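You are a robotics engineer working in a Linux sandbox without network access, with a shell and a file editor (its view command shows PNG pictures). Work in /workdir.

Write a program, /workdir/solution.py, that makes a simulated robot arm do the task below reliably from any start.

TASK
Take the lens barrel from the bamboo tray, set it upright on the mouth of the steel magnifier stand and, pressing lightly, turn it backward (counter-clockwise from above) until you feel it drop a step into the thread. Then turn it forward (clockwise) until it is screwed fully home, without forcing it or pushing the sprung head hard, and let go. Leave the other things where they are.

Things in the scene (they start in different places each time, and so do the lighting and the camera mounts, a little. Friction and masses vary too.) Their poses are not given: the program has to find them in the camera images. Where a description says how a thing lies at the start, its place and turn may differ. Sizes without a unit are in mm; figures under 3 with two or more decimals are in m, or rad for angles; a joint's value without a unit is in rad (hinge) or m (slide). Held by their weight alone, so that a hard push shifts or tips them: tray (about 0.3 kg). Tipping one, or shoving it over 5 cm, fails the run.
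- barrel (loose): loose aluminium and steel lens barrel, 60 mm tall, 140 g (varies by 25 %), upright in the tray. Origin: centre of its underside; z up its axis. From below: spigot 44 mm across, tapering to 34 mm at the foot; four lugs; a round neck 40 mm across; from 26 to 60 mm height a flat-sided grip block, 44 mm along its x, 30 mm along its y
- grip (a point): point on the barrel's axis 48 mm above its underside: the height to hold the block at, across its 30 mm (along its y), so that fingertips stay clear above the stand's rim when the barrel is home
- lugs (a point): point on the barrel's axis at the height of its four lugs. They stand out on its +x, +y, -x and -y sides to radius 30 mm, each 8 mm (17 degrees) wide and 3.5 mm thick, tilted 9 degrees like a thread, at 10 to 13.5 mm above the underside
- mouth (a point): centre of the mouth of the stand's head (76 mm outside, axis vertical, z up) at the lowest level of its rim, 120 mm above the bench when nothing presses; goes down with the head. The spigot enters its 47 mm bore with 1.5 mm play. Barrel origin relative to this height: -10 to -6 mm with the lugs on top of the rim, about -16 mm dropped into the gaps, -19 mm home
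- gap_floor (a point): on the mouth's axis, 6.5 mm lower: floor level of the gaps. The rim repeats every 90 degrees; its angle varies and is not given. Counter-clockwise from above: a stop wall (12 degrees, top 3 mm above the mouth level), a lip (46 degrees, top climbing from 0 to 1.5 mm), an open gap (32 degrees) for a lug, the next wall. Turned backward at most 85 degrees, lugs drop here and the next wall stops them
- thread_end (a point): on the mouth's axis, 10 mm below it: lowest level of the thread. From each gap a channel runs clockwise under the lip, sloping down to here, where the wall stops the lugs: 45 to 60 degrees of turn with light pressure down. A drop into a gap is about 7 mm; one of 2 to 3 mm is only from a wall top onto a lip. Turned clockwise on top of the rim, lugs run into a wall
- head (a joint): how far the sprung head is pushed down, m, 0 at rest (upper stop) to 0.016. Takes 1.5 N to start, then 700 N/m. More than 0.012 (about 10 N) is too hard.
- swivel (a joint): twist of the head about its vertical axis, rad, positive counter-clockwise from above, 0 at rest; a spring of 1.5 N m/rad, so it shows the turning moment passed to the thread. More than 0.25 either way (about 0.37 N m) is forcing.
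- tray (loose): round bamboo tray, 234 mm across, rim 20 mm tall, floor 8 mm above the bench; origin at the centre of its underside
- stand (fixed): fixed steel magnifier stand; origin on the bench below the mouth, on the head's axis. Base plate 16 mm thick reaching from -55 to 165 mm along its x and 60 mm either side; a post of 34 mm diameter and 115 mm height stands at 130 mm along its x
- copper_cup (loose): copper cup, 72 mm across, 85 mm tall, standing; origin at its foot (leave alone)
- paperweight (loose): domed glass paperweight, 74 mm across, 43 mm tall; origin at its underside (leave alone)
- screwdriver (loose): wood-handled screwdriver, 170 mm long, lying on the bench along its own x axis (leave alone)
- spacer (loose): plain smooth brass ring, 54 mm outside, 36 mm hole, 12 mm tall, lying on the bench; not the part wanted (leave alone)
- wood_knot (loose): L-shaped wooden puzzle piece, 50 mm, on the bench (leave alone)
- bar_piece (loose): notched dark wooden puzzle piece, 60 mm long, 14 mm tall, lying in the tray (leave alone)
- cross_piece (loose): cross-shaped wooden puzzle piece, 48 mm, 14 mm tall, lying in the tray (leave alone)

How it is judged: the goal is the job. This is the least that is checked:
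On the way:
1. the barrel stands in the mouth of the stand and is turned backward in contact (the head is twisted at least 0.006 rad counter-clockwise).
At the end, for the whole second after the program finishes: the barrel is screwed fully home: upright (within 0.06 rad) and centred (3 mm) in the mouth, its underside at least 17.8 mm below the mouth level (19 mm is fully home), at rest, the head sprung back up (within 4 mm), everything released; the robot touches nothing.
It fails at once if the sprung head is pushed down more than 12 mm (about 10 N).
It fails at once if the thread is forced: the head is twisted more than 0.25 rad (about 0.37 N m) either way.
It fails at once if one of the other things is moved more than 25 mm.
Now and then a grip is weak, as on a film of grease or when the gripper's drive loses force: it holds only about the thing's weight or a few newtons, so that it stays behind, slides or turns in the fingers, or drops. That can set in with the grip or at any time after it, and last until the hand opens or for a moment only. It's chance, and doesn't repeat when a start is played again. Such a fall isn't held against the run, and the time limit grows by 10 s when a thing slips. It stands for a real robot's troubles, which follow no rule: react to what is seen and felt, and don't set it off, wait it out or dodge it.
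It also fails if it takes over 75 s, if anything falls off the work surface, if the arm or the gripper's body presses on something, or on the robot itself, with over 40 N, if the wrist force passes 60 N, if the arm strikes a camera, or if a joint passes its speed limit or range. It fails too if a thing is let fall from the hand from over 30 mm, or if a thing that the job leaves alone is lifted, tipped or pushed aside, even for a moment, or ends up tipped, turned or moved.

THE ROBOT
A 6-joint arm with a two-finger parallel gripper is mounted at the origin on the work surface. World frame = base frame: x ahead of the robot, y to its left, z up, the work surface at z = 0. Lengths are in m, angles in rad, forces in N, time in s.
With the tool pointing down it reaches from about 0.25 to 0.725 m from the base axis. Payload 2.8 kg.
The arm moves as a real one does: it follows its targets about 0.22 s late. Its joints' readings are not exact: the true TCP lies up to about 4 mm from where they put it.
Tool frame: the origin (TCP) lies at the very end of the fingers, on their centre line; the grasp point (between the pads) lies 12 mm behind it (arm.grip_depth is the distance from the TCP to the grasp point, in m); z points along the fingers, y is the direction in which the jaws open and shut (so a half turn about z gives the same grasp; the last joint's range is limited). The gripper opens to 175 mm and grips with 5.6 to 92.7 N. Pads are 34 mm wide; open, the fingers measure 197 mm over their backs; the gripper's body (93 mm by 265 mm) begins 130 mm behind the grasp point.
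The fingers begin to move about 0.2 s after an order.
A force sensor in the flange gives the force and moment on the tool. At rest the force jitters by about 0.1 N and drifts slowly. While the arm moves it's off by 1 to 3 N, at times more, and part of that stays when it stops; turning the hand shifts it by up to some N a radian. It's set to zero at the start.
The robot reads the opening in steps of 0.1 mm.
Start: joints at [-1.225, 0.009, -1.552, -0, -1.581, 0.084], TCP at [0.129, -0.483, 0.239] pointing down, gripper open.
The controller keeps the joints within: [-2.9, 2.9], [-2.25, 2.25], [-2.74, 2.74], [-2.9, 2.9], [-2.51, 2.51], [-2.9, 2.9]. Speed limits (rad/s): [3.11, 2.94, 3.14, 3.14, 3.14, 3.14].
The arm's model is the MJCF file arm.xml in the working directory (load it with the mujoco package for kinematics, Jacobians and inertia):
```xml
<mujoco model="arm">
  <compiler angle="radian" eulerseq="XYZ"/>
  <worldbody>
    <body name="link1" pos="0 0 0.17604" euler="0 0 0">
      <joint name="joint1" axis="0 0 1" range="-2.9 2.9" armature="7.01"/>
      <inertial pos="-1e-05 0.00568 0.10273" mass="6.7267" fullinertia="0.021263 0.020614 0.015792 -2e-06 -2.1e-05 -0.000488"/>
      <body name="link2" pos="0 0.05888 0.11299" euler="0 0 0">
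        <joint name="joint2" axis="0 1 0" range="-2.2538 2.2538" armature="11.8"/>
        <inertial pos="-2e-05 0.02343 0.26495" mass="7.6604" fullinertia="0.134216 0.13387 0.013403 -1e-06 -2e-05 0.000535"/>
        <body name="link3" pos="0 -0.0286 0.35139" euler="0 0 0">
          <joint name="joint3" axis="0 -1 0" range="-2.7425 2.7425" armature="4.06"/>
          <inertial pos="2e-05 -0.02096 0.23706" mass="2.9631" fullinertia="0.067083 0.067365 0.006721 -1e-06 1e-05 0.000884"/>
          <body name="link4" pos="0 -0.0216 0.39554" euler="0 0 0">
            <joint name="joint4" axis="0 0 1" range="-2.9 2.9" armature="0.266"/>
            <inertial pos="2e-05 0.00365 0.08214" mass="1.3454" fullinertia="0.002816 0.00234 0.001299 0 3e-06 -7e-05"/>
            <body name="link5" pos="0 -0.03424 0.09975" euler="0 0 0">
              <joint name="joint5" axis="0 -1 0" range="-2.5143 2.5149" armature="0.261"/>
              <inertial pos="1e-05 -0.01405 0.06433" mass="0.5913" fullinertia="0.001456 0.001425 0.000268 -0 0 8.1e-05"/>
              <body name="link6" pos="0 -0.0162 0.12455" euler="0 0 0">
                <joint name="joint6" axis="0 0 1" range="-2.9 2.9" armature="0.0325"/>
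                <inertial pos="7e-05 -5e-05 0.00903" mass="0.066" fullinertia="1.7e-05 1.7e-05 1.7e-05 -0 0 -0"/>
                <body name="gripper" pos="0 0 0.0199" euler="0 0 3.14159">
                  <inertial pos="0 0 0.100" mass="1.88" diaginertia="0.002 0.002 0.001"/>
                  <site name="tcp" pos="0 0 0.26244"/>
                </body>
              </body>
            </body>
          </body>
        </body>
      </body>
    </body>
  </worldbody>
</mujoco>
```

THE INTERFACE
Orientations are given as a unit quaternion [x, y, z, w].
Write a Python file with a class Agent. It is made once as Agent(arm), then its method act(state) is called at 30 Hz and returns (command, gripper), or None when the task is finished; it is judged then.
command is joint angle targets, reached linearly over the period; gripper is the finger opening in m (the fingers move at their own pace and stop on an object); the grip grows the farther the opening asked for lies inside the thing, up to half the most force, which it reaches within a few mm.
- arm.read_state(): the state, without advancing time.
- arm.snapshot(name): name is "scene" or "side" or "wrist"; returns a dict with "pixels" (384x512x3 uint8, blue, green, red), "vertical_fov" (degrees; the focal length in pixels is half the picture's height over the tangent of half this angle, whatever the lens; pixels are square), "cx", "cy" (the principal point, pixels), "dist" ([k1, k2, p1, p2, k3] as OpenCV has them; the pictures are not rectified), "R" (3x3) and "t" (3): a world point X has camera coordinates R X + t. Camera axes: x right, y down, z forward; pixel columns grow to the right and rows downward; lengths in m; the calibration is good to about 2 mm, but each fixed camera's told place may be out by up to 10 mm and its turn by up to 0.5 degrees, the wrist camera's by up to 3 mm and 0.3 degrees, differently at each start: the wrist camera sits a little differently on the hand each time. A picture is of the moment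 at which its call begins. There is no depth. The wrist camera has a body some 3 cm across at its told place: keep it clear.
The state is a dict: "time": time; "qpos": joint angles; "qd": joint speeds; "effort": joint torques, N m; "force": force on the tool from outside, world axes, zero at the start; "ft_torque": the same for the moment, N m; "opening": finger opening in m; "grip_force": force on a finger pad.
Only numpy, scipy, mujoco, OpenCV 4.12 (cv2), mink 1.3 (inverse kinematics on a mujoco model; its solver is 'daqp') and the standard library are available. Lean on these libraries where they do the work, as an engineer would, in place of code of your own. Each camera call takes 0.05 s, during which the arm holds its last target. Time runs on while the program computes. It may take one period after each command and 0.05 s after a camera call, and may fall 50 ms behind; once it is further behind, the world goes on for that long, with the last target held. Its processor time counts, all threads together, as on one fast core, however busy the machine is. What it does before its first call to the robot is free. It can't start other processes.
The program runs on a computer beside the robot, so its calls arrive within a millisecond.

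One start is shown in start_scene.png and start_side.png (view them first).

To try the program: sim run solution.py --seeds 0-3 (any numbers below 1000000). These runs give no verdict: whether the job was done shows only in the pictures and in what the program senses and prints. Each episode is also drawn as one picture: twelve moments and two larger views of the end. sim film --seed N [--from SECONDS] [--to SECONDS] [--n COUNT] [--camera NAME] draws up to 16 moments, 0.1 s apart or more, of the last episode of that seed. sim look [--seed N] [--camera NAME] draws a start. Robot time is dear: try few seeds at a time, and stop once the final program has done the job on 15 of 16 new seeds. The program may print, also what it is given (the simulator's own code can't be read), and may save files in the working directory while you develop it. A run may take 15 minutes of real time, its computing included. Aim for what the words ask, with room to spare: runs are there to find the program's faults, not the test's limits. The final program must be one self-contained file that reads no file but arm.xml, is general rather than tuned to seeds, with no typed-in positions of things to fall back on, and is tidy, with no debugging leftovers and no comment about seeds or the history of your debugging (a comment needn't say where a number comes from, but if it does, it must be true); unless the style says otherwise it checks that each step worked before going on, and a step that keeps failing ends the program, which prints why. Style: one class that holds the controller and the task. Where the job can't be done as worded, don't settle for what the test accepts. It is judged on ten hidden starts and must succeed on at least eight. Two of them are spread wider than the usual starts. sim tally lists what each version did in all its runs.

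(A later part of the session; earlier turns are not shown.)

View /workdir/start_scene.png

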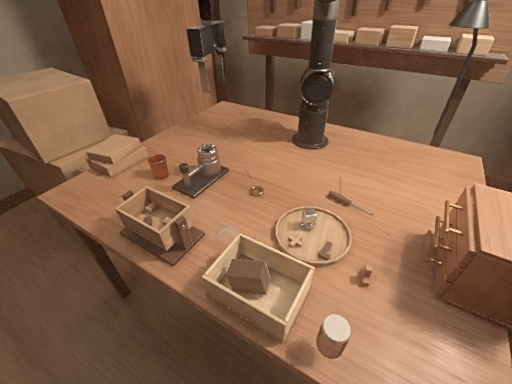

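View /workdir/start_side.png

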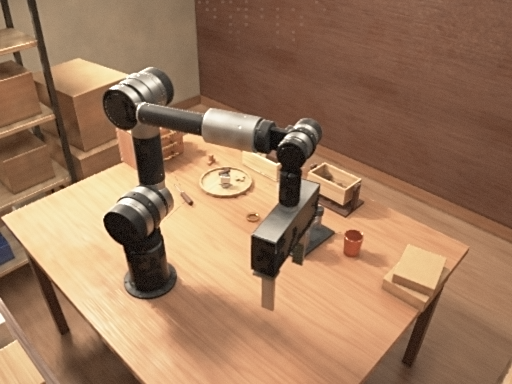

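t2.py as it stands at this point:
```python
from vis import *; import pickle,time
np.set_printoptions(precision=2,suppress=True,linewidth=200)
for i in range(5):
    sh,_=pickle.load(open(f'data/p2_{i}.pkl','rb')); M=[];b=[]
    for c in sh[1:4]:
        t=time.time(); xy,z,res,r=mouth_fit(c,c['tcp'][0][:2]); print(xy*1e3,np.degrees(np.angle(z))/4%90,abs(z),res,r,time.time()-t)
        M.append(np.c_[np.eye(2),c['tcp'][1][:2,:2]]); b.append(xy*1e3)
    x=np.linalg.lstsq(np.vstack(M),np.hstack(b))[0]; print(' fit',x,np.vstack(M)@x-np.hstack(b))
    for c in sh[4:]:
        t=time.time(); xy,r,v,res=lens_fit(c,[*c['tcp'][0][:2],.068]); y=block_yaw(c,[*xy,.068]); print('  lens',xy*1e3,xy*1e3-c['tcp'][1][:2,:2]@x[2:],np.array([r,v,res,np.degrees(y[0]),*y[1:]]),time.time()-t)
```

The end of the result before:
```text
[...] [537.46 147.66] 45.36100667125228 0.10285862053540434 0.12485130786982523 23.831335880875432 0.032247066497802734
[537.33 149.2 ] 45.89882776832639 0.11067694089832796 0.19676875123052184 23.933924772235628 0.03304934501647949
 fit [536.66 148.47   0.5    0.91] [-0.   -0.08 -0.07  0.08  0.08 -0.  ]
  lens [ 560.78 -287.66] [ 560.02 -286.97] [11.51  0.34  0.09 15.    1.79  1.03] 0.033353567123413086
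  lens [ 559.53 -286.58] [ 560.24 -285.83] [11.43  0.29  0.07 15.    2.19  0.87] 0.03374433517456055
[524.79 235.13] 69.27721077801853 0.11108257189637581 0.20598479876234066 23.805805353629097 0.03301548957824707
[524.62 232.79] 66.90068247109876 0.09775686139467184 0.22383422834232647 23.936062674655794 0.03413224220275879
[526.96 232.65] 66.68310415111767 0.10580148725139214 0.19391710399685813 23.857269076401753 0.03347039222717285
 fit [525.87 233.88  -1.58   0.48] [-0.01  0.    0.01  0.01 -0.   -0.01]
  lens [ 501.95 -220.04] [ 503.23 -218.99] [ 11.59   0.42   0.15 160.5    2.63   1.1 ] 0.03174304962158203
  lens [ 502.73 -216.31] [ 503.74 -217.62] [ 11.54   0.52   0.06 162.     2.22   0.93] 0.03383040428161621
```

```bash
cd /workdir; python -c "import matplotlib" ; cat > plot.py <<'E'
import cv2,numpy as np
def plot(t,series,w=1500,h=170):
    out=[]
    for name,Y in series:
        Y=np.array(Y,float).reshape(len(t),-1); im=np.full((h,w,3),255,np.uint8); lo,hi=np.nanmin(Y),np.nanmax(Y)+1e-9
        X=lambda v:(60+(np.array(v)-t[0])/(t[-1]-t[0])*(w-70)); V=lambda v:(h-12-(np.array(v)-lo)/(hi-lo)*(h-24))
        for s in range(int(t[0])+1,int(t[-1])+1): cv2.line(im,(int(X(s)),0),(int(X(s)),h),(225,)*3); cv2.putText(im,str(s),(int(X(s)),h-2),0,.35,(0,0,0))
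        for v in np.linspace(lo,hi,5): cv2.line(im,(60,int(V(v))),(w,int(V(v))),(225,)*3); cv2.putText(im,'%.4g'%v,(0,int(V(v))+3),0,.38,(0,0,0))
        for k in range(Y.shape[1]): cv2.polylines(im,[np.c_[X(t),V(Y[:,k])].astype(np.int32)],False,[(0,0,220),(0,150,0),(220,0,0)][k],1,cv2.LINE_AA)
        cv2.putText(im,name,(70,14),0,.5,(0,0,0)); im[-1]=0; out.append(im)
    return np.vstack(out)
E
python - <<'E'
from plot import *; import pickle
o=[]
for i in range(3):
    sh,log=pickle.load(open(f'data/p2_{i}.pkl','rb')); t=[l['time'] for l in log]; F=np.array([l['force'] for l in log]);M=np.array([l['ft_torque'] for l in log])
    yaw=np.array([np.arctan2(l['tcp'][1][1,0],l['tcp'][1][0,0]) for l in log])
    A=np.vstack([np.c_[l['tcp'][1][:2,:2],np.eye(2)] for l in log]); x=np.linalg.lstsq(A,F[:,:2].ravel())[0]; print(x, np.linalg.lstsq(A,M[:,:2].ravel())[0])
    res=F[:,:2]-(A@x).reshape(-1,2)
    o.append(plot(t,[('Fxy resid',res),('Fz',F[:,2]),('Mz',M[:,2])]+([('yaw',yaw)] if i==2 else []),h=140))
cv2.imwrite('m.png',np.vstack(o))
E
```

View /workdir/m.png

```text
[-5.00749576 -3.74559337 -2.76710856 -5.87626689] [ 0.09855262 -0.13871634 -0.15810214  0.09330968]
[-0.72648099 -3.62943344 -3.52930992 -1.8611914 ] [ 0.09222806 -0.00780758 -0.035635    0.09132319]
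[-4.13861882  0.56314133  1.47389316 -4.00081721] [-0.0303057  -0.25278713 -0.24579406 -0.08226389]
Traceback (most recent call last):
  File "<string>", line 1, in <module>
    import matplotlib
ModuleNotFoundError: No module named 'matplotlib'
```

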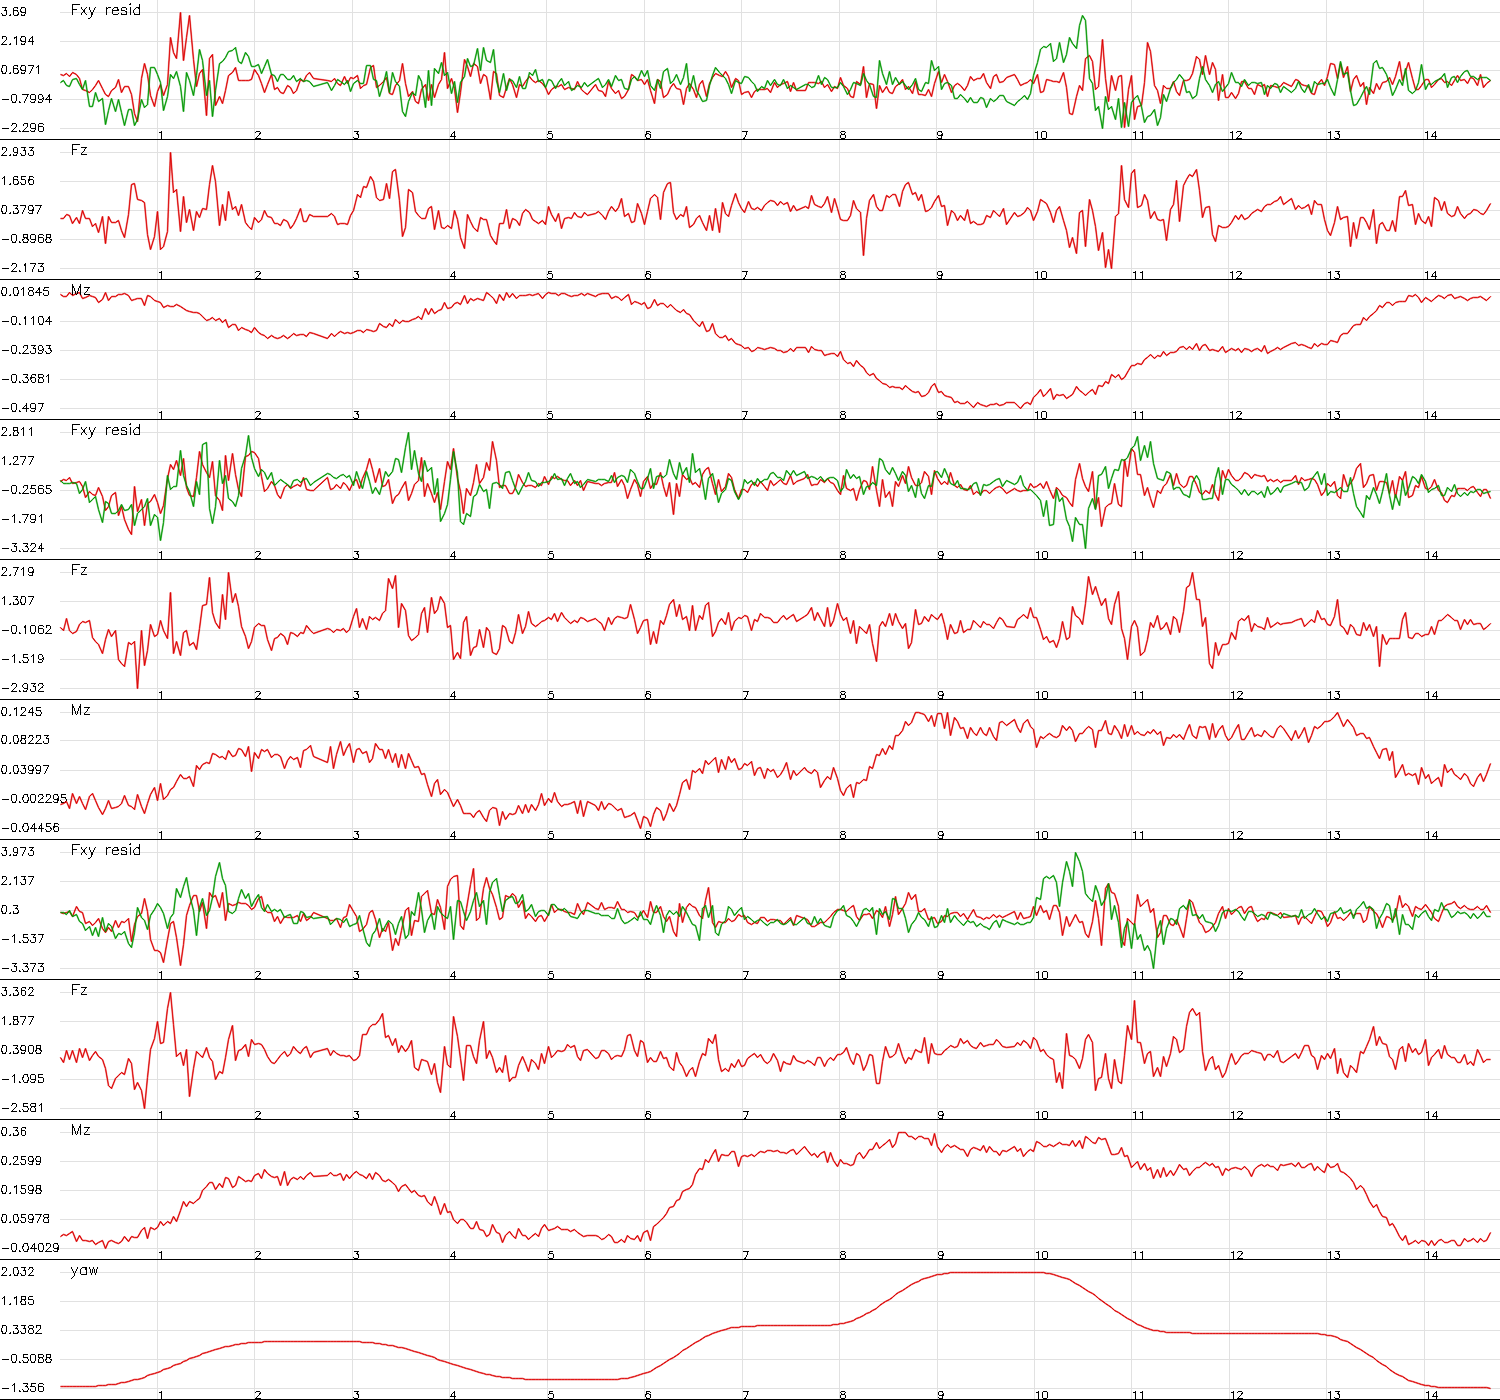

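```bash
cd /workdir; python - <<'E'
from plot import *; import pickle
o=[]
for i in range(5):
    sh,log=pickle.load(open(f'data/p2_{i}.pkl','rb')); t=np.array([l['time'] for l in log]); W=np.array([np.r_[l['force'],l['ft_torque']] for l in log])
    y=np.array([np.arctan2(l['tcp'][1][1,0],l['tcp'][1][0,0]) for l in log])
    A=np.c_[np.ones_like(y),np.cos(y),np.sin(y)]; k=(t>4.8)&(t<9.8); x=np.linalg.lstsq(A[k],W[k])[0]; r=W-A@x; print(x.round(3), r[k].std(0).round(3))
    o.append(plot(t,[('Mz res',r[:,5]),('Mxy res',r[:,3:5])],h=130))
cv2.imwrite('m.png',np.vstack(o))
E
```

View /workdir/m.png

```text
[[-2.871 -6.028  0.269 -0.167  0.091 -0.231]
 [-5.093  3.988  0.166  0.108  0.156  0.057]
 [-3.689 -5.171  0.145 -0.157  0.104 -0.222]] [0.358 0.421 0.465 0.013 0.012 0.021]
[[-3.506 -1.658  0.233 -0.033  0.084  0.045]
 [-0.745  3.703  0.045  0.092  0.017  0.017]
 [-3.685 -0.868 -0.17  -0.02   0.088  0.058]] [0.395 0.412 0.429 0.011 0.01  0.016]
[[ 1.625 -4.176  0.38  -0.253 -0.087  0.151]
 [-4.37  -0.518 -0.577 -0.021  0.269  0.047]
 [ 0.399 -4.316 -0.107 -0.277 -0.009  0.189]] [0.452 0.454 0.405 0.018 0.013 0.02 ]
[[ 4.639e+00  3.208e+00  1.600e-01  1.100e-01 -1.340e-01  5.800e-02]
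 [ 1.836e+00 -5.004e+00 -2.100e-01 -1.560e-01 -5.500e-02  3.000e-03]
 [ 4.966e+00  1.660e+00  1.010e-01  4.700e-02 -1.510e-01  7.400e-02]] [0.494 0.383 0.394 0.011 0.013 0.018]
[[ 4.789e+00  7.177e+00  1.600e-02  1.700e-02  7.000e-03  3.400e-02]
 [ 5.261e+00 -6.354e+00  4.900e-02 -5.000e-03 -2.000e-03 -1.510e-01]
 [ 6.247e+00  5.455e+00 -1.070e-01 -3.000e-03  0.000e+00  5.000e-03]] [0.432 0.469 0.386 0.009 0.01  0.018]
```

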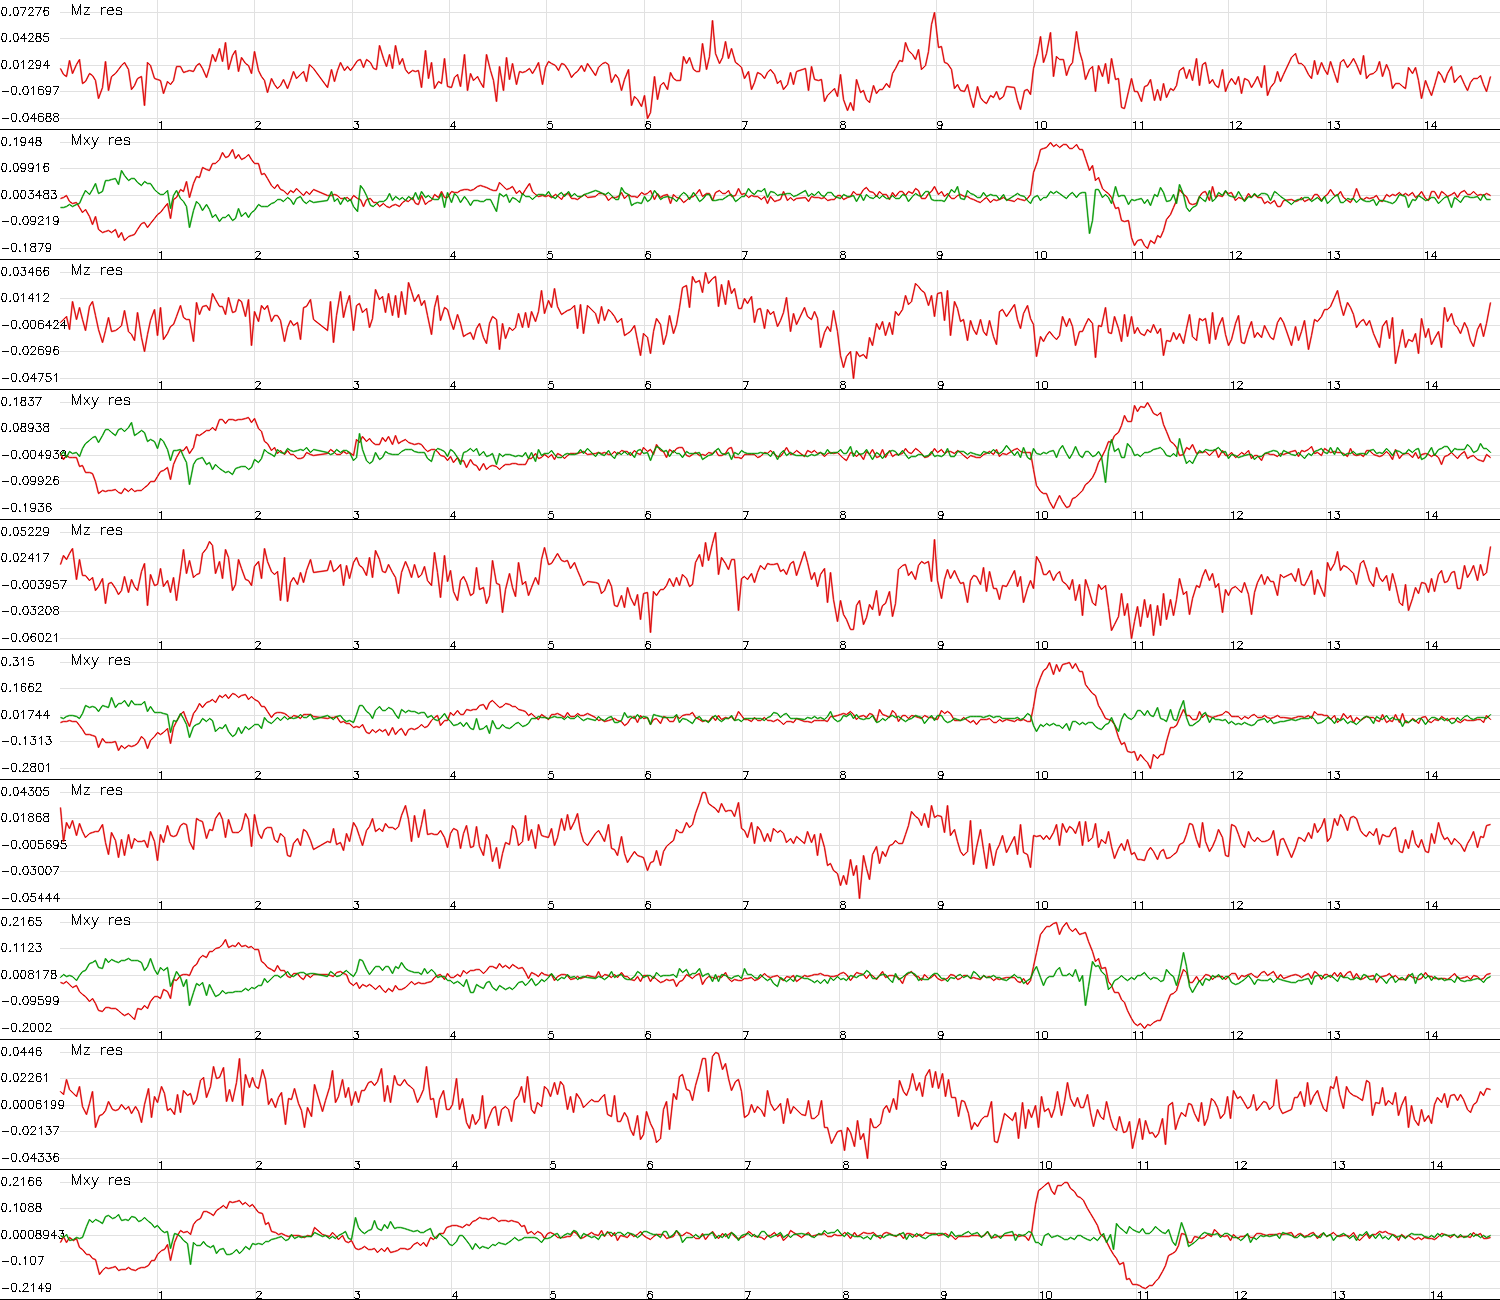

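```bash
cd /workdir; cat > solution.py <<'E'
"""Take the lens barrel from the tray and screw it into the magnifier stand.

The wrist camera finds the mouth and the barrel. Each is sighted at several turns of the hand,
which separates its true place from the error of the camera's mount. The thread is then worked
by feel, under a light regulated press, while the camera watches the barrel in the fingers.

The steps are generators that yield once per control period. A step that fails raises
RuntimeError; the task then lets go safely, finds the barrel again and carries on.
"""
import cv2
import mink
import mujoco
import numpy as np
from scipy import ndimage
from scipy.optimize import least_squares

DT = 1 / 30
DEG = np.pi / 180
QUARTER = np.pi / 2
UP = np.array([0.0, 0.0, 1.0])

# Barrel: heights above its underside, and sizes.
BARREL_TOP = 0.060
GRIP_HEIGHT = 0.048
BLOCK_LENGTH = 0.044
BLOCK_WIDTH = 0.030
LENS_RADIUS = 0.0116           # dark ring round the lens on top of the block
TRAY_FLOOR = 0.008

# Stand. Angles are those of a lug, counter-clockwise from the middle of a gap.
MOUTH_HEIGHT = 0.120
RIM_HEIGHT = 0.121             # mean height of the lips
BORE_RADIUS = 0.0238           # as the bore's edge shows in the pictures
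LIP_ANGLE = -35 * DEG
BACK_WALL_ANGLE = 7.5 * DEG
HOME_ANGLE = -53.5 * DEG
ON_LIP_LEVEL = -0.009          # barrel's underside relative to the mouth
HOME_LEVEL = -0.019
HEAD_PRELOAD = 1.5
HEAD_STIFFNESS = 700.0
SWIVEL_STIFFNESS = 1.5

# Hand.
WIDE, CLEAR, TIGHT = 0.175, 0.080, 0.018
SENSOR_LEVER = 0.29            # from the force sensor down to the spigot of a held barrel
HOVER = 0.033                  # fingertips above a thing that is being sighted
TRAVEL_HEIGHT = 0.185
SURVEY_POSES = ((0.42, 0.0, 0.40), (0.42, 0.22, 0.40), (0.42, -0.22, 0.40), (0.32, 0.0, 0.40))

# Contact.
PRESS = 3.8
BACK_WALL_TORQUE = 0.10
HOME_TORQUE = 0.14
TURN_SPEED, CREEP_SPEED = 22 * DEG, 9 * DEG
SLIP_LIMIT = 0.0008            # apparent shift of the lens in the hand
MAX_TRIES = 5


class Agent:
    def __init__(self, arm):
        self.arm = arm
        self.model = mujoco.MjModel.from_xml_path("arm.xml")
        self.data = mujoco.MjData(self.model)
        self.config = mink.Configuration(self.model)
        self.tcp_task = mink.FrameTask("tcp", "site", position_cost=1.0, orientation_cost=1.0)
        self.tip_height = GRIP_HEIGHT - arm.grip_depth    # TCP above the held barrel's underside

        self.state = arm.read_state()
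        self.config.update(self.state["qpos"])
        self.tcp, self.tcp_yaw = self.hand_pose(self.state["qpos"])
        self.goal, self.goal_yaw, self.opening = self.tcp.copy(), self.tcp_yaw, WIDE

        self.readings = []                   # (yaw, force, moment) of every period
        self.bias = np.zeros((3, 6))         # sensor offset: terms in 1, cos(yaw), sin(yaw)
        self.wrench = np.zeros(6)            # smoothed, offset removed
        self.mouth = None
        self.gap_angle = None
        self.held_lens = None                # where the lens showed when the fingers shut
        self.held_width = None
        self.next_watch = 0.0
        self.script = self.task()

    # ------------------------------------------------------------------ controller

    def act(self, state):
        self.state = state
        self.tcp, self.tcp_yaw = self.hand_pose(state["qpos"])
        raw = np.r_[state["force"], state["ft_torque"]]
        self.readings.append(np.r_[self.tcp_yaw, raw])
        self.wrench += 0.45 * (raw - self.harmonics(self.tcp_yaw) @ self.bias - self.wrench)
        try:
            next(self.script)
        except StopIteration:
            return None
        return self.joint_targets(), self.opening

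    def tool_pose(self, qpos):
        self.data.qpos[:] = qpos
        mujoco.mj_kinematics(self.model, self.data)
        site = self.data.site("tcp")
        return site.xpos.copy(), site.xmat.reshape(3, 3).copy()

    def hand_pose(self, qpos):
        """TCP, and the yaw of the tool's x axis, counted on from the arm's heading."""
        tcp, rot = self.tool_pose(qpos)
        return tcp, self.nearest(np.arctan2(rot[1, 0], rot[0, 0]), qpos[0], 2 * np.pi)

    def joint_targets(self):
        rot = mink.SO3.from_z_radians(self.goal_yaw) @ mink.SO3.from_x_radians(np.pi)
        self.tcp_task.set_target(mink.SE3.from_rotation_and_translation(rot, self.goal))
        for _ in range(3):
            step = mink.solve_ik(self.config, [self.tcp_task], 1.0, "daqp", damping=1e-9)
            self.config.integrate_inplace(step, 1.0)
        return self.config.q.copy()

    @staticmethod
    def nearest(angle, near, period):
        return near + (angle - near + period / 2) % period - period / 2

    @staticmethod
    def heading(point):
        return np.arctan2(point[1], point[0])

    @staticmethod
    def harmonics(yaw):
        return np.stack([np.ones_like(yaw), np.cos(yaw), np.sin(yaw)], axis=-1)

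    @staticmethod
    def wait(seconds):
        for _ in range(round(seconds / DT)):
            yield

    def move(self, point, yaw=None, accel=1.4):
        """Straight minimum-jerk move of the goal, with the tool pointing down."""
        start, start_yaw = self.goal.copy(), self.goal_yaw
        shift = np.asarray(point) - start
        turn = 0.0 if yaw is None else yaw - start_yaw
        wrist_turn = abs(turn - self.heading(point) + self.heading(start))
        length = np.linalg.norm(shift)
        steps = int(max(0.2, 3.2 * length, np.sqrt(5.8 * length / accel), 0.85 * wrist_turn,
                        0.9 * np.sqrt(abs(turn))) / DT)
        for u in np.arange(1, steps + 1) / steps:
            share = u ** 3 * (10 - 15 * u + 6 * u * u)
            self.goal, self.goal_yaw = start + share * shift, start_yaw + share * turn
            yield

    def settle(self):
        yield from self.wait(0.3)
        for _ in range(20):
            if np.linalg.norm(self.tcp - self.goal) < 6e-4 and abs(self.tcp_yaw - self.goal_yaw) < 0.005:
                return
            yield

    def rise(self, height):
        if self.goal[2] < height - 0.001:
            yield from self.move([*self.goal[:2], height], accel=1.0)

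    def tare(self):
        yield from self.wait(0.25)
        recent = np.array(self.readings[-8:])
        self.bias[0] += np.mean(recent[:, 1:] - self.harmonics(recent[:, 0]) @ self.bias, axis=0)
        self.wrench[:] = 0.0

    def open_hand(self, width):
        self.opening, self.held_lens = width, None
        for _ in range(60):
            if self.state["opening"] > min(width, CLEAR) - 0.015:
                return
            yield
        raise RuntimeError("the fingers do not open")

    # ------------------------------------------------------------------ pictures

    def look(self):
        """A wrist picture, with the tool's pose at that moment."""
        state = self.arm.read_state()
        view = dict(self.arm.snapshot("wrist"))
        pixels = view["pixels"].astype(np.float32)
        focal = pixels.shape[0] / 2 / np.tan(view["vertical_fov"] * DEG / 2)
        blue, green, red = cv2.split(pixels)
        view["K"] = np.array([[focal, 0, view["cx"]], [0, focal, view["cy"]], [0, 0, 1]])
        view["light"] = (blue + green + red) / 3
        view["log"] = np.log(view["light"] + 20)
        view["warmth"] = (red - blue) / (red + blue + 20)    # high on wood, low on bare metal
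        view["tcp"], view["tool"] = self.tool_pose(state["qpos"])
        view["opening"] = state["opening"]
        return view

    @staticmethod
    def project(view, points):
        flat = (points.reshape(-1, 3) @ view["R"].T + view["t"])
        pixels = cv2.projectPoints(flat, np.zeros(3), np.zeros(3), view["K"], view["dist"])[0]
        return pixels.reshape(*points.shape[:-1], 2).astype(np.float32)

    def sample(self, view, layer, points):
        """Values of a layer at a two-dimensional array of points in space."""
        return cv2.remap(view[layer], self.project(view, points), None, cv2.INTER_CUBIC,
                         borderMode=cv2.BORDER_REPLICATE)

    def polar(self, view, layer, centre, angles, radii):
        rays = np.c_[np.cos(angles), np.sin(angles), np.zeros_like(angles)]
        return self.sample(view, layer, centre + radii[None, :, None] * rays[:, None, :])

    @staticmethod
    def plan(view, layer, centre, half, step):
        """A layer redrawn on the level plane through centre (columns along x, rows along y).

        Also returns the function that turns a (column, row) into a point in space.
        """
        count = np.round(np.ones(2) * half / step).astype(int)
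        corner = centre - np.r_[count * step, 0.0]
        rot = view["R"]
        to_camera = np.c_[rot[:, 0] * step, rot[:, 1] * step, rot @ corner + view["t"]]
        maps = cv2.initUndistortRectifyMap(view["K"], view["dist"], np.linalg.inv(to_camera), np.eye(3),
                                           tuple(int(n) for n in 2 * count + 1), cv2.CV_32FC1)
        return cv2.remap(view[layer], *maps, cv2.INTER_LINEAR), lambda at: corner + np.r_[at, 0.0] * step

    @staticmethod
    def ring(inner, outer, step, size=None):
        """Kernel that averages over a ring."""
        n = int(np.ceil((size or outer) / step))
        radius = np.hypot(*np.mgrid[-n:n + 1, -n:n + 1]) * step
        kernel = ((radius >= inner) & (radius <= outer)).astype(np.float32)
        return kernel / kernel.sum()

    def unblocked(self, view):
        """1 where the picture is not hidden by the fingers or the gripper's body."""
        mask = np.ones_like(view["light"])
        half = view["opening"] / 2
        boxes = [((-0.021, 0.021), (s * (half - 0.003), s * (half + 0.018)), (-0.142, 0.003)) for s in (1, -1)]
        for box in boxes + [((-0.05, 0.05), (-0.14, 0.14), (-0.142, -0.14))]:
            corners = np.array(np.meshgrid(*box)).reshape(3, -1).T @ view["tool"].T + view["tcp"]
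            cv2.fillConvexPoly(mask, cv2.convexHull(self.project(view, corners).astype(np.int32)), 0)
        return mask

    def bench_plan(self, view, height, step):
        """Plan of the bench from a survey picture: log brightness, warmth relative to wood, validity."""
        view["unblocked"] = self.unblocked(view)
        centre = np.array([0.48, 0.0, height])
        (log, locate), (warmth, _), (seen, _) = (self.plan(view, layer, centre, (0.26, 0.52), step)
                                                 for layer in ("log", "warmth", "unblocked"))
        seen = seen > 0.99
        return log, warmth / np.median(warmth[seen]), seen, locate

    def spot_mouth(self, view):
        """Rough place of a dark disc in a bright ring of bare metal, or None."""
        step = 0.002
        log, warmth, seen, locate = self.bench_plan(view, RIM_HEIGHT, step)
        whole = self.ring(0, 0.037, step)
        metal = cv2.filter2D(np.clip(1.5 - 2 * warmth, 0, 1), -1, whole)
        contrast = cv2.filter2D(log, -1, self.ring(0.026, 0.036, step) - self.ring(0, 0.021, step, 0.036))
        in_view = cv2.filter2D(seen.astype(np.float32), -1, whole) > 0.97
        _, score, _, at = cv2.minMaxLoc(contrast * metal ** 2 * in_view)
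        return locate(at) if score > 0.38 else None

    def spot_barrel(self, view):
        """Rough place of a small patch of bare metal with wood all round it, or None."""
        step = 0.002
        _, warmth, seen, locate = self.bench_plan(view, TRAY_FLOOR + BARREL_TOP, step)
        warmth[~seen] = 0.6
        core = cv2.filter2D(warmth, -1, self.ring(0, 0.012, step))
        smooth = cv2.blur(warmth, (5, 5))
        around = np.sort([np.roll(smooth, np.round([28 * np.sin(a), 28 * np.cos(a)]).astype(int), (0, 1))
                          for a in np.arange(8) * np.pi / 4], axis=0)[1]
        score = (np.minimum(around, 0.7) - core) * ndimage.binary_erosion(seen, iterations=8)
        eye = -view["R"].T @ view["t"]
        for height in np.linspace(0, RIM_HEIGHT, 4):
            axis = np.r_[self.mouth[:2], height]
            axis = eye + (axis - eye) * (eye[2] - locate((0, 0))[2]) / (eye[2] - height)
            at = np.round((axis - locate((0, 0)))[:2] / step).astype(int)
            cv2.circle(score, (int(at[0]), int(at[1])), round(0.062 / step), 0, -1)
        _, best, _, at = cv2.minMaxLoc(score)
        return locate(at) if best > 0.3 else None

    def best_match(self, view, guess, reach, kernel, step):
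        """Point within reach of guess where the kernel best matches the log brightness, and the score."""
        log, locate = self.plan(view, "log", guess, reach + len(kernel) // 2 * step, step)
        _, score, _, at = cv2.minMaxLoc(cv2.matchTemplate(log, kernel, cv2.TM_CCORR))
        return locate(np.add(at, len(kernel) // 2)), score

    @staticmethod
    def fit_circle(centre, angles, radii, radius=None):
        """Robust circle through points given in polar form: centre, radius and median miss."""
        points = 1000 * radii[:, None] * np.c_[np.cos(angles), np.sin(angles)]
        start = [0.0, 0.0] if radius else [0.0, 0.0, 1000 * np.median(radii)]
        fit = least_squares(lambda x: np.linalg.norm(points - x[:2], axis=1) - (1000 * radius if radius else x[2]),
                            start, loss="cauchy", f_scale=0.25, xtol=1e-3)
        return centre + np.r_[fit.x[:2], 0.0] / 1000, radius or fit.x[2] / 1000, np.median(abs(fit.fun)) / 1000

    def rim_phase(self, view, centre):
        """Fourth harmonic of the rim's darkness; its argument is four times the angle of a gap."""
        angles = np.arange(0, 360, 2) * DEG
        profile = self.polar(view, "log", centre, angles, np.arange(0.0255, 0.0305, 0.001)).mean(axis=1)
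        return -np.mean(profile * np.exp(4j * angles))

    def fit_mouth(self, view, guess):
        """Centre of the bore, from the lips on the camera's side, where no inner wall shows; or None."""
        step = 0.0005
        kernel = self.ring(0.024, 0.028, step) - self.ring(0.019, 0.023, step, 0.028)
        centre, _ = self.best_match(view, guess, 0.016, kernel, step)
        lips = np.angle(self.rim_phase(view, centre)) / 4 + np.arange(22, 70, 2) * DEG
        angles = (lips + QUARTER * np.arange(4)[:, None]).ravel()
        angles = angles[np.cos(angles - self.heading(-view["R"].T @ view["t"] - centre)) > -0.35]
        radii = np.arange(0.0205, 0.027, 0.0001)
        for _ in range(2):
            rays = self.polar(view, "light", centre, angles, radii)
            edge = ndimage.gaussian_filter1d(rays, 4, axis=1, order=1, mode="nearest").argmax(axis=1)
            centre, _, miss = self.fit_circle(centre, angles, radii[edge], BORE_RADIUS)
        return centre if miss < 0.0007 else None

    def fit_lens(self, view, guess, reach=0.014):
        """Centre of the lens's dark ring as it shows at the height of guess, or None."""
        step, size = 0.0004, LENS_RADIUS + 0.002
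        inside, line, outside = (self.ring(LENS_RADIUS + d - 0.0005, LENS_RADIUS + d + 0.0005, step, size)
                                 for d in (-0.0015, 0.0, 0.0015))
        centre, score = self.best_match(view, guess, reach, (inside + outside) / 2 - line, step)
        angles = np.arange(0, 360, 8) * DEG
        radii = LENS_RADIUS + np.arange(-0.002, 0.002, 0.00008)
        for _ in range(2):
            rays = self.polar(view, "log", centre, angles, radii)
            darkest = ndimage.gaussian_filter1d(rays, 4, axis=1, mode="nearest").argmin(axis=1)
            centre, radius, miss = self.fit_circle(centre, angles, radii[darkest])
        return centre if score > 0.08 and miss < 0.0003 and abs(radius - LENS_RADIUS) < 0.0013 else None

    def block_yaw(self, view, centre):
        """Direction of the grip block's long side, from the edges of its top."""
        yaws = np.arange(0, 180, 2) * DEG
        score = np.zeros(len(yaws))
        for side in range(4):
            out, span = (BLOCK_WIDTH, BLOCK_LENGTH) if side % 2 else (BLOCK_LENGTH, BLOCK_WIDTH)
            normal = np.c_[np.cos(yaws + side * QUARTER), np.sin(yaws + side * QUARTER), 0 * yaws][:, None, None]
            across = (out / 2 + np.arange(-0.0024, 0.0017, 0.0008))[:, None, None]
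            along = np.linspace(-1, 1, 11)[:, None] * (span / 2 - 0.004)
            points = centre + across * normal + along * np.cross(UP, normal)
            pixels = self.project(view, points.reshape(len(yaws), -1, 3))
            for layer, weight in (("log", 1), ("warmth", 5)):
                values = cv2.remap(view[layer], pixels, None, cv2.INTER_CUBIC).reshape(points.shape[:3])
                score += weight * abs(np.median(np.diff(values, axis=1), axis=2)).sum(axis=1)
        return yaws[ndimage.gaussian_filter1d(score, 1, mode="wrap").argmax()]

    def lens_in_hand(self):
        """Where the lens shows, in a frame at the TCP with x along the tool's and z up; or None."""
        view = self.look()
        view["t"] = view["R"] @ view["tcp"] + view["t"]
        view["R"] = view["R"] @ view["tool"] * [1, -1, -1]
        return self.fit_lens(view, UP * (BARREL_TOP - self.tip_height), reach=0.008)

    # ------------------------------------------------------------------ finding things

    def survey(self, spot, name):
        for pose in SURVEY_POSES:
            yield from self.rise(TRAVEL_HEIGHT)
            yield from self.move(pose, 0.0)
            yield from self.settle()
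            view = self.look()
            place = spot(view)
            if place is not None:
                return place, view
        raise RuntimeError(f"the {name} is nowhere to be seen")

    def sighting(self, fit, guess, yaw, name):
        """Look from above guess with the hand turned to yaw; returns the view and the fitted centre."""
        yield from self.move(guess + HOVER * UP, yaw)
        yield from self.settle()
        for _ in range(3):
            view = self.look()
            centre = fit(view, guess)
            if centre is not None:
                return view, centre
            yield
        raise RuntimeError(f"the {name} cannot be made out from close by")

    @staticmethod
    def combine(sightings, name):
        """Solve for the true centre and a sighting error that turns with the hand."""
        rows = np.vstack([np.c_[np.eye(2), view["tool"][:2, :2]] for view, _ in sightings])
        seen = np.hstack([centre[:2] for _, centre in sightings])
        solution = np.linalg.lstsq(rows, seen, rcond=None)[0]
        if abs(rows @ solution - seen).max() > 0.001:
            raise RuntimeError(f"the sightings of the {name} disagree")
        return solution[:2]

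    def measure_mouth(self, guess):
        """Find the mouth's axis and a gap's angle; the same sweep calibrates the force sensor."""
        sightings, first_reading = [], None
        for turn in (-QUARTER, 0.0, QUARTER):
            sightings.append((yield from self.sighting(self.fit_mouth, guess, self.heading(guess) + turn, "mouth")))
            first_reading = first_reading or len(self.readings) - 3
        self.mouth = np.r_[self.combine(sightings, "mouth"), MOUTH_HEIGHT]
        self.gap_angle = np.angle(sum(self.rim_phase(*sighting) for sighting in sightings)) / 4
        sweep = np.array(self.readings[first_reading:])
        self.bias = np.linalg.lstsq(self.harmonics(sweep[:, 0]), sweep[:, 1:], rcond=None)[0]
        self.bias[:, 2] = sweep[:, 3].mean(), 0.0, 0.0    # the vertical force does not turn with the hand

    def measure_barrel(self, guess):
        """From a rough place of its top, the upright barrel's origin and the yaw to grip it at."""
        heading = self.heading(guess)
        first_yaw = np.clip(self.goal_yaw, heading - QUARTER, heading + QUARTER)
        if np.linalg.norm(self.goal[:2] - guess[:2]) > 0.03:
            yield from self.rise(TRAVEL_HEIGHT)
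            yield from self.move([*guess[:2], max(TRAVEL_HEIGHT, guess[2] + HOVER)], first_yaw)
        self.opening = CLEAR
        sightings = [(yield from self.sighting(self.fit_lens, guess, first_yaw, "barrel"))]
        yaw = self.nearest(self.block_yaw(*sightings[0]), heading, np.pi)
        aside = [yaw - np.copysign(QUARTER, yaw - heading)] if abs(yaw - first_yaw) < 60 * DEG else []
        for turn in aside + [yaw]:
            sightings.append((yield from self.sighting(self.fit_lens, guess, turn, "barrel")))
        final_yaw = self.nearest(self.block_yaw(*sightings[-1]), yaw, np.pi)
        if abs(final_yaw - yaw) > 12 * DEG:
            raise RuntimeError("the barrel's turn is unclear")
        return np.r_[self.combine(sightings, "barrel"), guess[2] - BARREL_TOP], (yaw + final_yaw) / 2

    # ------------------------------------------------------------------ holding the barrel

    def grasp(self, origin, yaw):
        yield from self.move([*origin[:2], self.goal[2]], yaw)
        yield from self.tare()
        for _ in self.move(origin + self.tip_height * UP, accel=0.3):
            if self.wrench[2] > 6.0:
                self.goal = self.tcp + 0.003 * UP
                raise RuntimeError("the fingers met something on the way down")
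            yield
        yield from self.settle()
        self.opening = TIGHT
        widths = []
        while len(widths) < 75 and not (len(widths) > 12 and np.ptp(widths[-6:]) < 0.00015):
            widths.append(self.state["opening"])
            yield
        if abs(widths[-1] - BLOCK_WIDTH) > 0.0025:
            raise RuntimeError(f"the fingers shut to {1000 * widths[-1]:.1f} mm, not on the block")
        self.held_width, self.held_lens = widths[-1], self.lens_in_hand()
        if self.held_lens is None:
            raise RuntimeError("the lens does not show between the fingers")

    def holding(self):
        return self.opening == TIGHT and self.state["opening"] > BLOCK_WIDTH - 0.005

    def check_grip(self, look=False):
        """Raise if the barrel has moved in the fingers. The camera is used a few times a second."""
        if abs(self.state["opening"] - self.held_width) > 0.0015:
            raise RuntimeError("the barrel turned in the fingers" if self.holding() else "the barrel was lost")
        if look or self.state["time"] > self.next_watch:
            self.next_watch = self.state["time"] + 0.45
            for _ in range(2):
                lens = self.lens_in_hand()
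                if lens is not None and np.linalg.norm(lens - self.held_lens) < SLIP_LIMIT:
                    return
            raise RuntimeError("the barrel slid in the fingers")

    def carry(self):
        """Lift the barrel and bring it over the mouth, its lugs above the middle of the lips."""
        yield from self.move(self.goal + 0.012 * UP, accel=0.3)
        yield from self.wait(0.25)
        self.check_grip(look=True)
        yield from self.rise(TRAVEL_HEIGHT)
        yield from self.wait(0.1)
        self.check_grip(look=True)
        yaw = self.nearest(self.gap_angle + LIP_ANGLE, self.heading(self.mouth) - 10 * DEG, QUARTER)
        for _ in self.move([*self.mouth[:2], TRAVEL_HEIGHT], yaw, accel=0.9):
            if not self.holding():
                raise RuntimeError("the barrel was lost")
            yield
        yield from self.wait(0.2)
        self.check_grip(look=True)
        yield from self.move(self.mouth + (self.tip_height + 0.009) * UP, accel=0.4)
        yield from self.settle()
        yield from self.tare()

    # ------------------------------------------------------------------ working the thread

    def level(self):
        """Height of the held barrel's underside over the mouth, allowing for the head's travel."""
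        travel = max(self.wrench[2] - HEAD_PRELOAD, 0.0) / HEAD_STIFFNESS
        return self.tcp[2] - self.tip_height - MOUTH_HEIGHT + travel

    def give_way(self):
        """Yield to sideways force, which the moments show more cleanly than the forces do."""
        force = np.array([-self.wrench[4], self.wrench[3]]) / SENSOR_LEVER
        size = np.linalg.norm(force)
        if size > 0.7:
            self.goal[:2] += force / size * min(0.0006 * (size - 0.7), 0.004) * DT

    def press(self):
        """One period of regulating the downward press."""
        self.check_grip()
        self.goal[2] -= np.clip(1.8 * (PRESS - self.wrench[2]) / HEAD_STIFFNESS, -0.02, 0.01) * DT
        self.give_way()
        if self.tcp[2] - self.tip_height - MOUTH_HEIGHT < HOME_LEVEL - 0.013:
            raise RuntimeError("the hand sank below the end of the thread")
        yield

    def press_until_steady(self):
        """Press until the force is reached and kept; returns the barrel's level."""
        levels = []
        for _ in range(round(5 / DT)):
            yield from self.press()
            levels = levels + [self.level()] if abs(self.wrench[2] - PRESS) < 0.9 else []
            if len(levels) >= 8:
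                return np.mean(levels[-5:])
        raise RuntimeError("the barrel finds no steady seat")

    def turn_to_wall(self, direction, expected, torque):
        """Turn under the press until a wall resists with torque; returns the yaw of the wall."""
        while direction * (self.goal_yaw - expected) < 22 * DEG:
            resistance = -direction * self.wrench[5]
            if resistance > torque:
                wall = self.tcp_yaw - direction * resistance / SWIVEL_STIFFNESS
                self.goal_yaw = self.tcp_yaw
                return wall
            near = direction * (expected - self.goal_yaw) < 3 * DEG or resistance > 0.7 * torque
            self.goal_yaw += direction * (CREEP_SPEED if near else TURN_SPEED) * DT
            yield from self.press()
        raise RuntimeError("no wall stopped the lugs")

    def screw_in(self, step_due):
        """Seat the barrel, turn it back into the gaps and forward to the end of the thread."""
        seated = yield from self.press_until_steady()
        if step_due and abs(seated - ON_LIP_LEVEL) > 0.005:
            raise RuntimeError(f"the barrel came to rest at {1000 * seated:.1f} mm, not on the lips")

        gap = self.nearest(self.gap_angle, self.tcp_yaw + 27 * DEG, QUARTER)
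        back_wall = yield from self.turn_to_wall(1, gap + BACK_WALL_ANGLE, BACK_WALL_TORQUE)
        if abs(back_wall - gap - BACK_WALL_ANGLE) > 9 * DEG:
            raise RuntimeError("the barrel stuck while turning backward")
        self.goal_yaw = back_wall - 2 * DEG
        dropped = yield from self.press_until_steady()
        print(f"turned back to the wall; dropped {1000 * (seated - dropped):.1f} mm")
        if step_due and seated - dropped < 0.0045:
            raise RuntimeError("the barrel did not drop into the thread")

        end_wall = yield from self.turn_to_wall(-1, back_wall + HOME_ANGLE - BACK_WALL_ANGLE, HOME_TORQUE)
        self.goal_yaw = end_wall
        home = yield from self.press_until_steady()
        self.check_grip(look=True)
        print(f"turned {(back_wall - end_wall) / DEG:.0f} degrees forward; sank {1000 * (dropped - home):.1f} mm")
        if back_wall - end_wall < 52 * DEG or dropped - home < 0.001:
            raise RuntimeError("the barrel stopped short of home")
        return end_wall

    def let_go(self):
        """Bring the barrel to rest on what is under it, ease off the press and open the hand."""
        if self.holding():
            lowest = self.tip_height - 0.004
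            if np.linalg.norm(self.goal[:2] - self.mouth[:2]) < 0.03:
                lowest = MOUTH_HEIGHT + 0.008
            self.goal_yaw = self.tcp_yaw
            while self.holding() and self.wrench[2] < 1.0 and self.goal[2] > lowest:
                self.goal[2] -= 0.015 * DT
                self.give_way()
                yield
            self.goal[2] = self.tcp[2] + np.clip(self.wrench[2] - HEAD_PRELOAD, 0, 4) / HEAD_STIFFNESS
            yield from self.wait(0.25)
        yield from self.open_hand(CLEAR)

    # ------------------------------------------------------------------ the task

    def check_home(self, yaw):
        """With the hand clear, see that the barrel stayed in the mouth, turned as it was left."""
        top = self.mouth + (HOME_LEVEL + BARREL_TOP) * UP
        view, centre = yield from self.sighting(self.fit_lens, top, yaw, "barrel")
        if abs(self.nearest(self.block_yaw(view, centre), yaw, np.pi) - yaw) > 10 * DEG:
            raise RuntimeError("the barrel did not stay home")

    def find_barrel(self, view):
        """Rough place of the barrel's top: in the mouth if the hand is there and sees it, else by survey."""
        if view is None and np.linalg.norm(self.goal[:2] - self.mouth[:2]) < 0.03:
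            top = self.mouth + ((ON_LIP_LEVEL + HOME_LEVEL) / 2 + BARREL_TOP) * UP
            yield from self.move(top + HOVER * UP, accel=0.6)
            yield from self.settle()
            if self.fit_lens(self.look(), top) is not None:
                return top
        top = None if view is None else self.spot_barrel(view)
        if top is None:
            top, _ = yield from self.survey(self.spot_barrel, "barrel")
        return top

    def attempt(self):
        view = None
        if self.mouth is None:
            guess, view = yield from self.survey(self.spot_mouth, "mouth")
            yield from self.measure_mouth(guess)
        top = yield from self.find_barrel(view)
        origin, yaw = yield from self.measure_barrel(top)
        in_mouth = origin[2] > MOUTH_HEIGHT / 2
        yield from self.grasp(origin, yaw)
        if not in_mouth:
            yield from self.carry()
        yaw = yield from self.screw_in(step_due=not in_mouth)
        yield from self.let_go()
        yield from self.check_home(yaw)

    def task(self):
        for _ in range(MAX_TRIES):
            try:
                yield from self.let_go() if self.opening == TIGHT else ()
                yield from self.attempt()
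                print("done: the barrel is home")
                return
            except RuntimeError as trouble:
                print(f"{self.state['time']:.1f} s: {trouble}")
        print(f"giving up after {MAX_TRIES} tries")
E
cat > devtail.py <<'E'

import pickle, os, time as _t
_A=Agent
class Agent(_A):
    def __init__(s,arm):
        s.log=[]; s.shots=[]; s.held=[]; super().__init__(arm)
    def look(s):
        v=super().look(); s.shots.append({k:v[k] for k in ('pixels','vertical_fov','cx','cy','dist','R','t','tcp','tool','opening')}|{'time':s.state['time']}); return v
    def lens_in_hand(s):
        r=super().lens_in_hand(); s.held.append((s.state['time'],r)); return r
    def act(s,st):
        r=super().act(st)
        s.log.append(np.r_[st['time'],s.goal,s.goal_yaw,s.tcp,s.tcp_yaw,s.wrench,st['opening'],st['grip_force'],s.level()])
        if r is None or len(s.log)%60==0:
            if not hasattr(s,'fn'):
                s.fn='data/%s_%04d.pkl'%(TAG,int(s.shots[0]['pixels'].sum())%10000) if s.shots else None
                if s.fn is None: del s.fn; return r
                print('log',s.fn)
            if r is None or SAVEOFTEN: pickle.dump(dict(log=np.array(s.log),shots=s.shots,held=s.held,mouth=s.mouth,gap=s.gap_angle),open(s.fn,'wb'))
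        return r
E
cat > mk.sh <<'E'
#!/bin/bash
( cat solution.py; echo "TAG='$1'; SAVEOFTEN=${2:-0}"; cat devtail.py ) > dev.py
E
cat > show.py <<'E'
from plot import *; import pickle,sys
d=pickle.load(open(sys.argv[1],'rb')); L=d['log']; t0=float(sys.argv[2]); t1=float(sys.argv[3]) if len(sys.argv)>3 else 999; L=L[(L[:,0]>t0)&(L[:,0]<t1)]
cv2.imwrite('m.png',plot(L[:,0],[('z goal/tcp/level (mm)',np.clip(np.c_[L[:,3]-.156,L[:,7]-.156,L[:,17]]*1e3,-40,15)),('yaw-gap',np.degrees(L[:,[4,8]]-d['gap'])),('xy tcp',np.clip((L[:,5:7]-d['mouth'][:2])*1e3,-4,4)),('Fz',L[:,11]),('Mz',L[:,14]),('Mxy/lever',L[:,12:14]/.29),('open',np.clip(L[:,15]*1e3,25,40)),('gripf',L[:,16])],h=150))
print([(round(t,1),None if r is None else tuple((r[:2]*1e3).round(2).tolist())) for t,r in d['held']])
E
chmod +x mk.sh; ./mk.sh a; sim run dev.py --seeds 0-1
```

```text
seed 0: ran (34.77 s)
  peaks (forces smoothed over 0.04 s; joint_speed as a share of its limit): {'wrist_N': 3.16, 'joint_speed': 0.67}
  printed:
    log data/a_7738.pkl
    turned back to the wall; dropped 7.5 mm
    turned 57 degrees forward; sank 2.5 mm
    done: the barrel is home
seed 1: ran (33.28 s)
  peaks (forces smoothed over 0.04 s; joint_speed as a share of its limit): {'wrist_N': 3.24, 'joint_speed': 0.68}
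  printed:
    log data/a_2979.pkl
    turned back to the wall; dropped 8.1 mm
    turned 57 degrees forward; sank 2.4 mm
    done: the barrel is home
seed 0 drawn, picture: /workdir/pics/film_13_0.png
seed 1 drawn, picture: /workdir/pics/film_13_1.png
2 run
```

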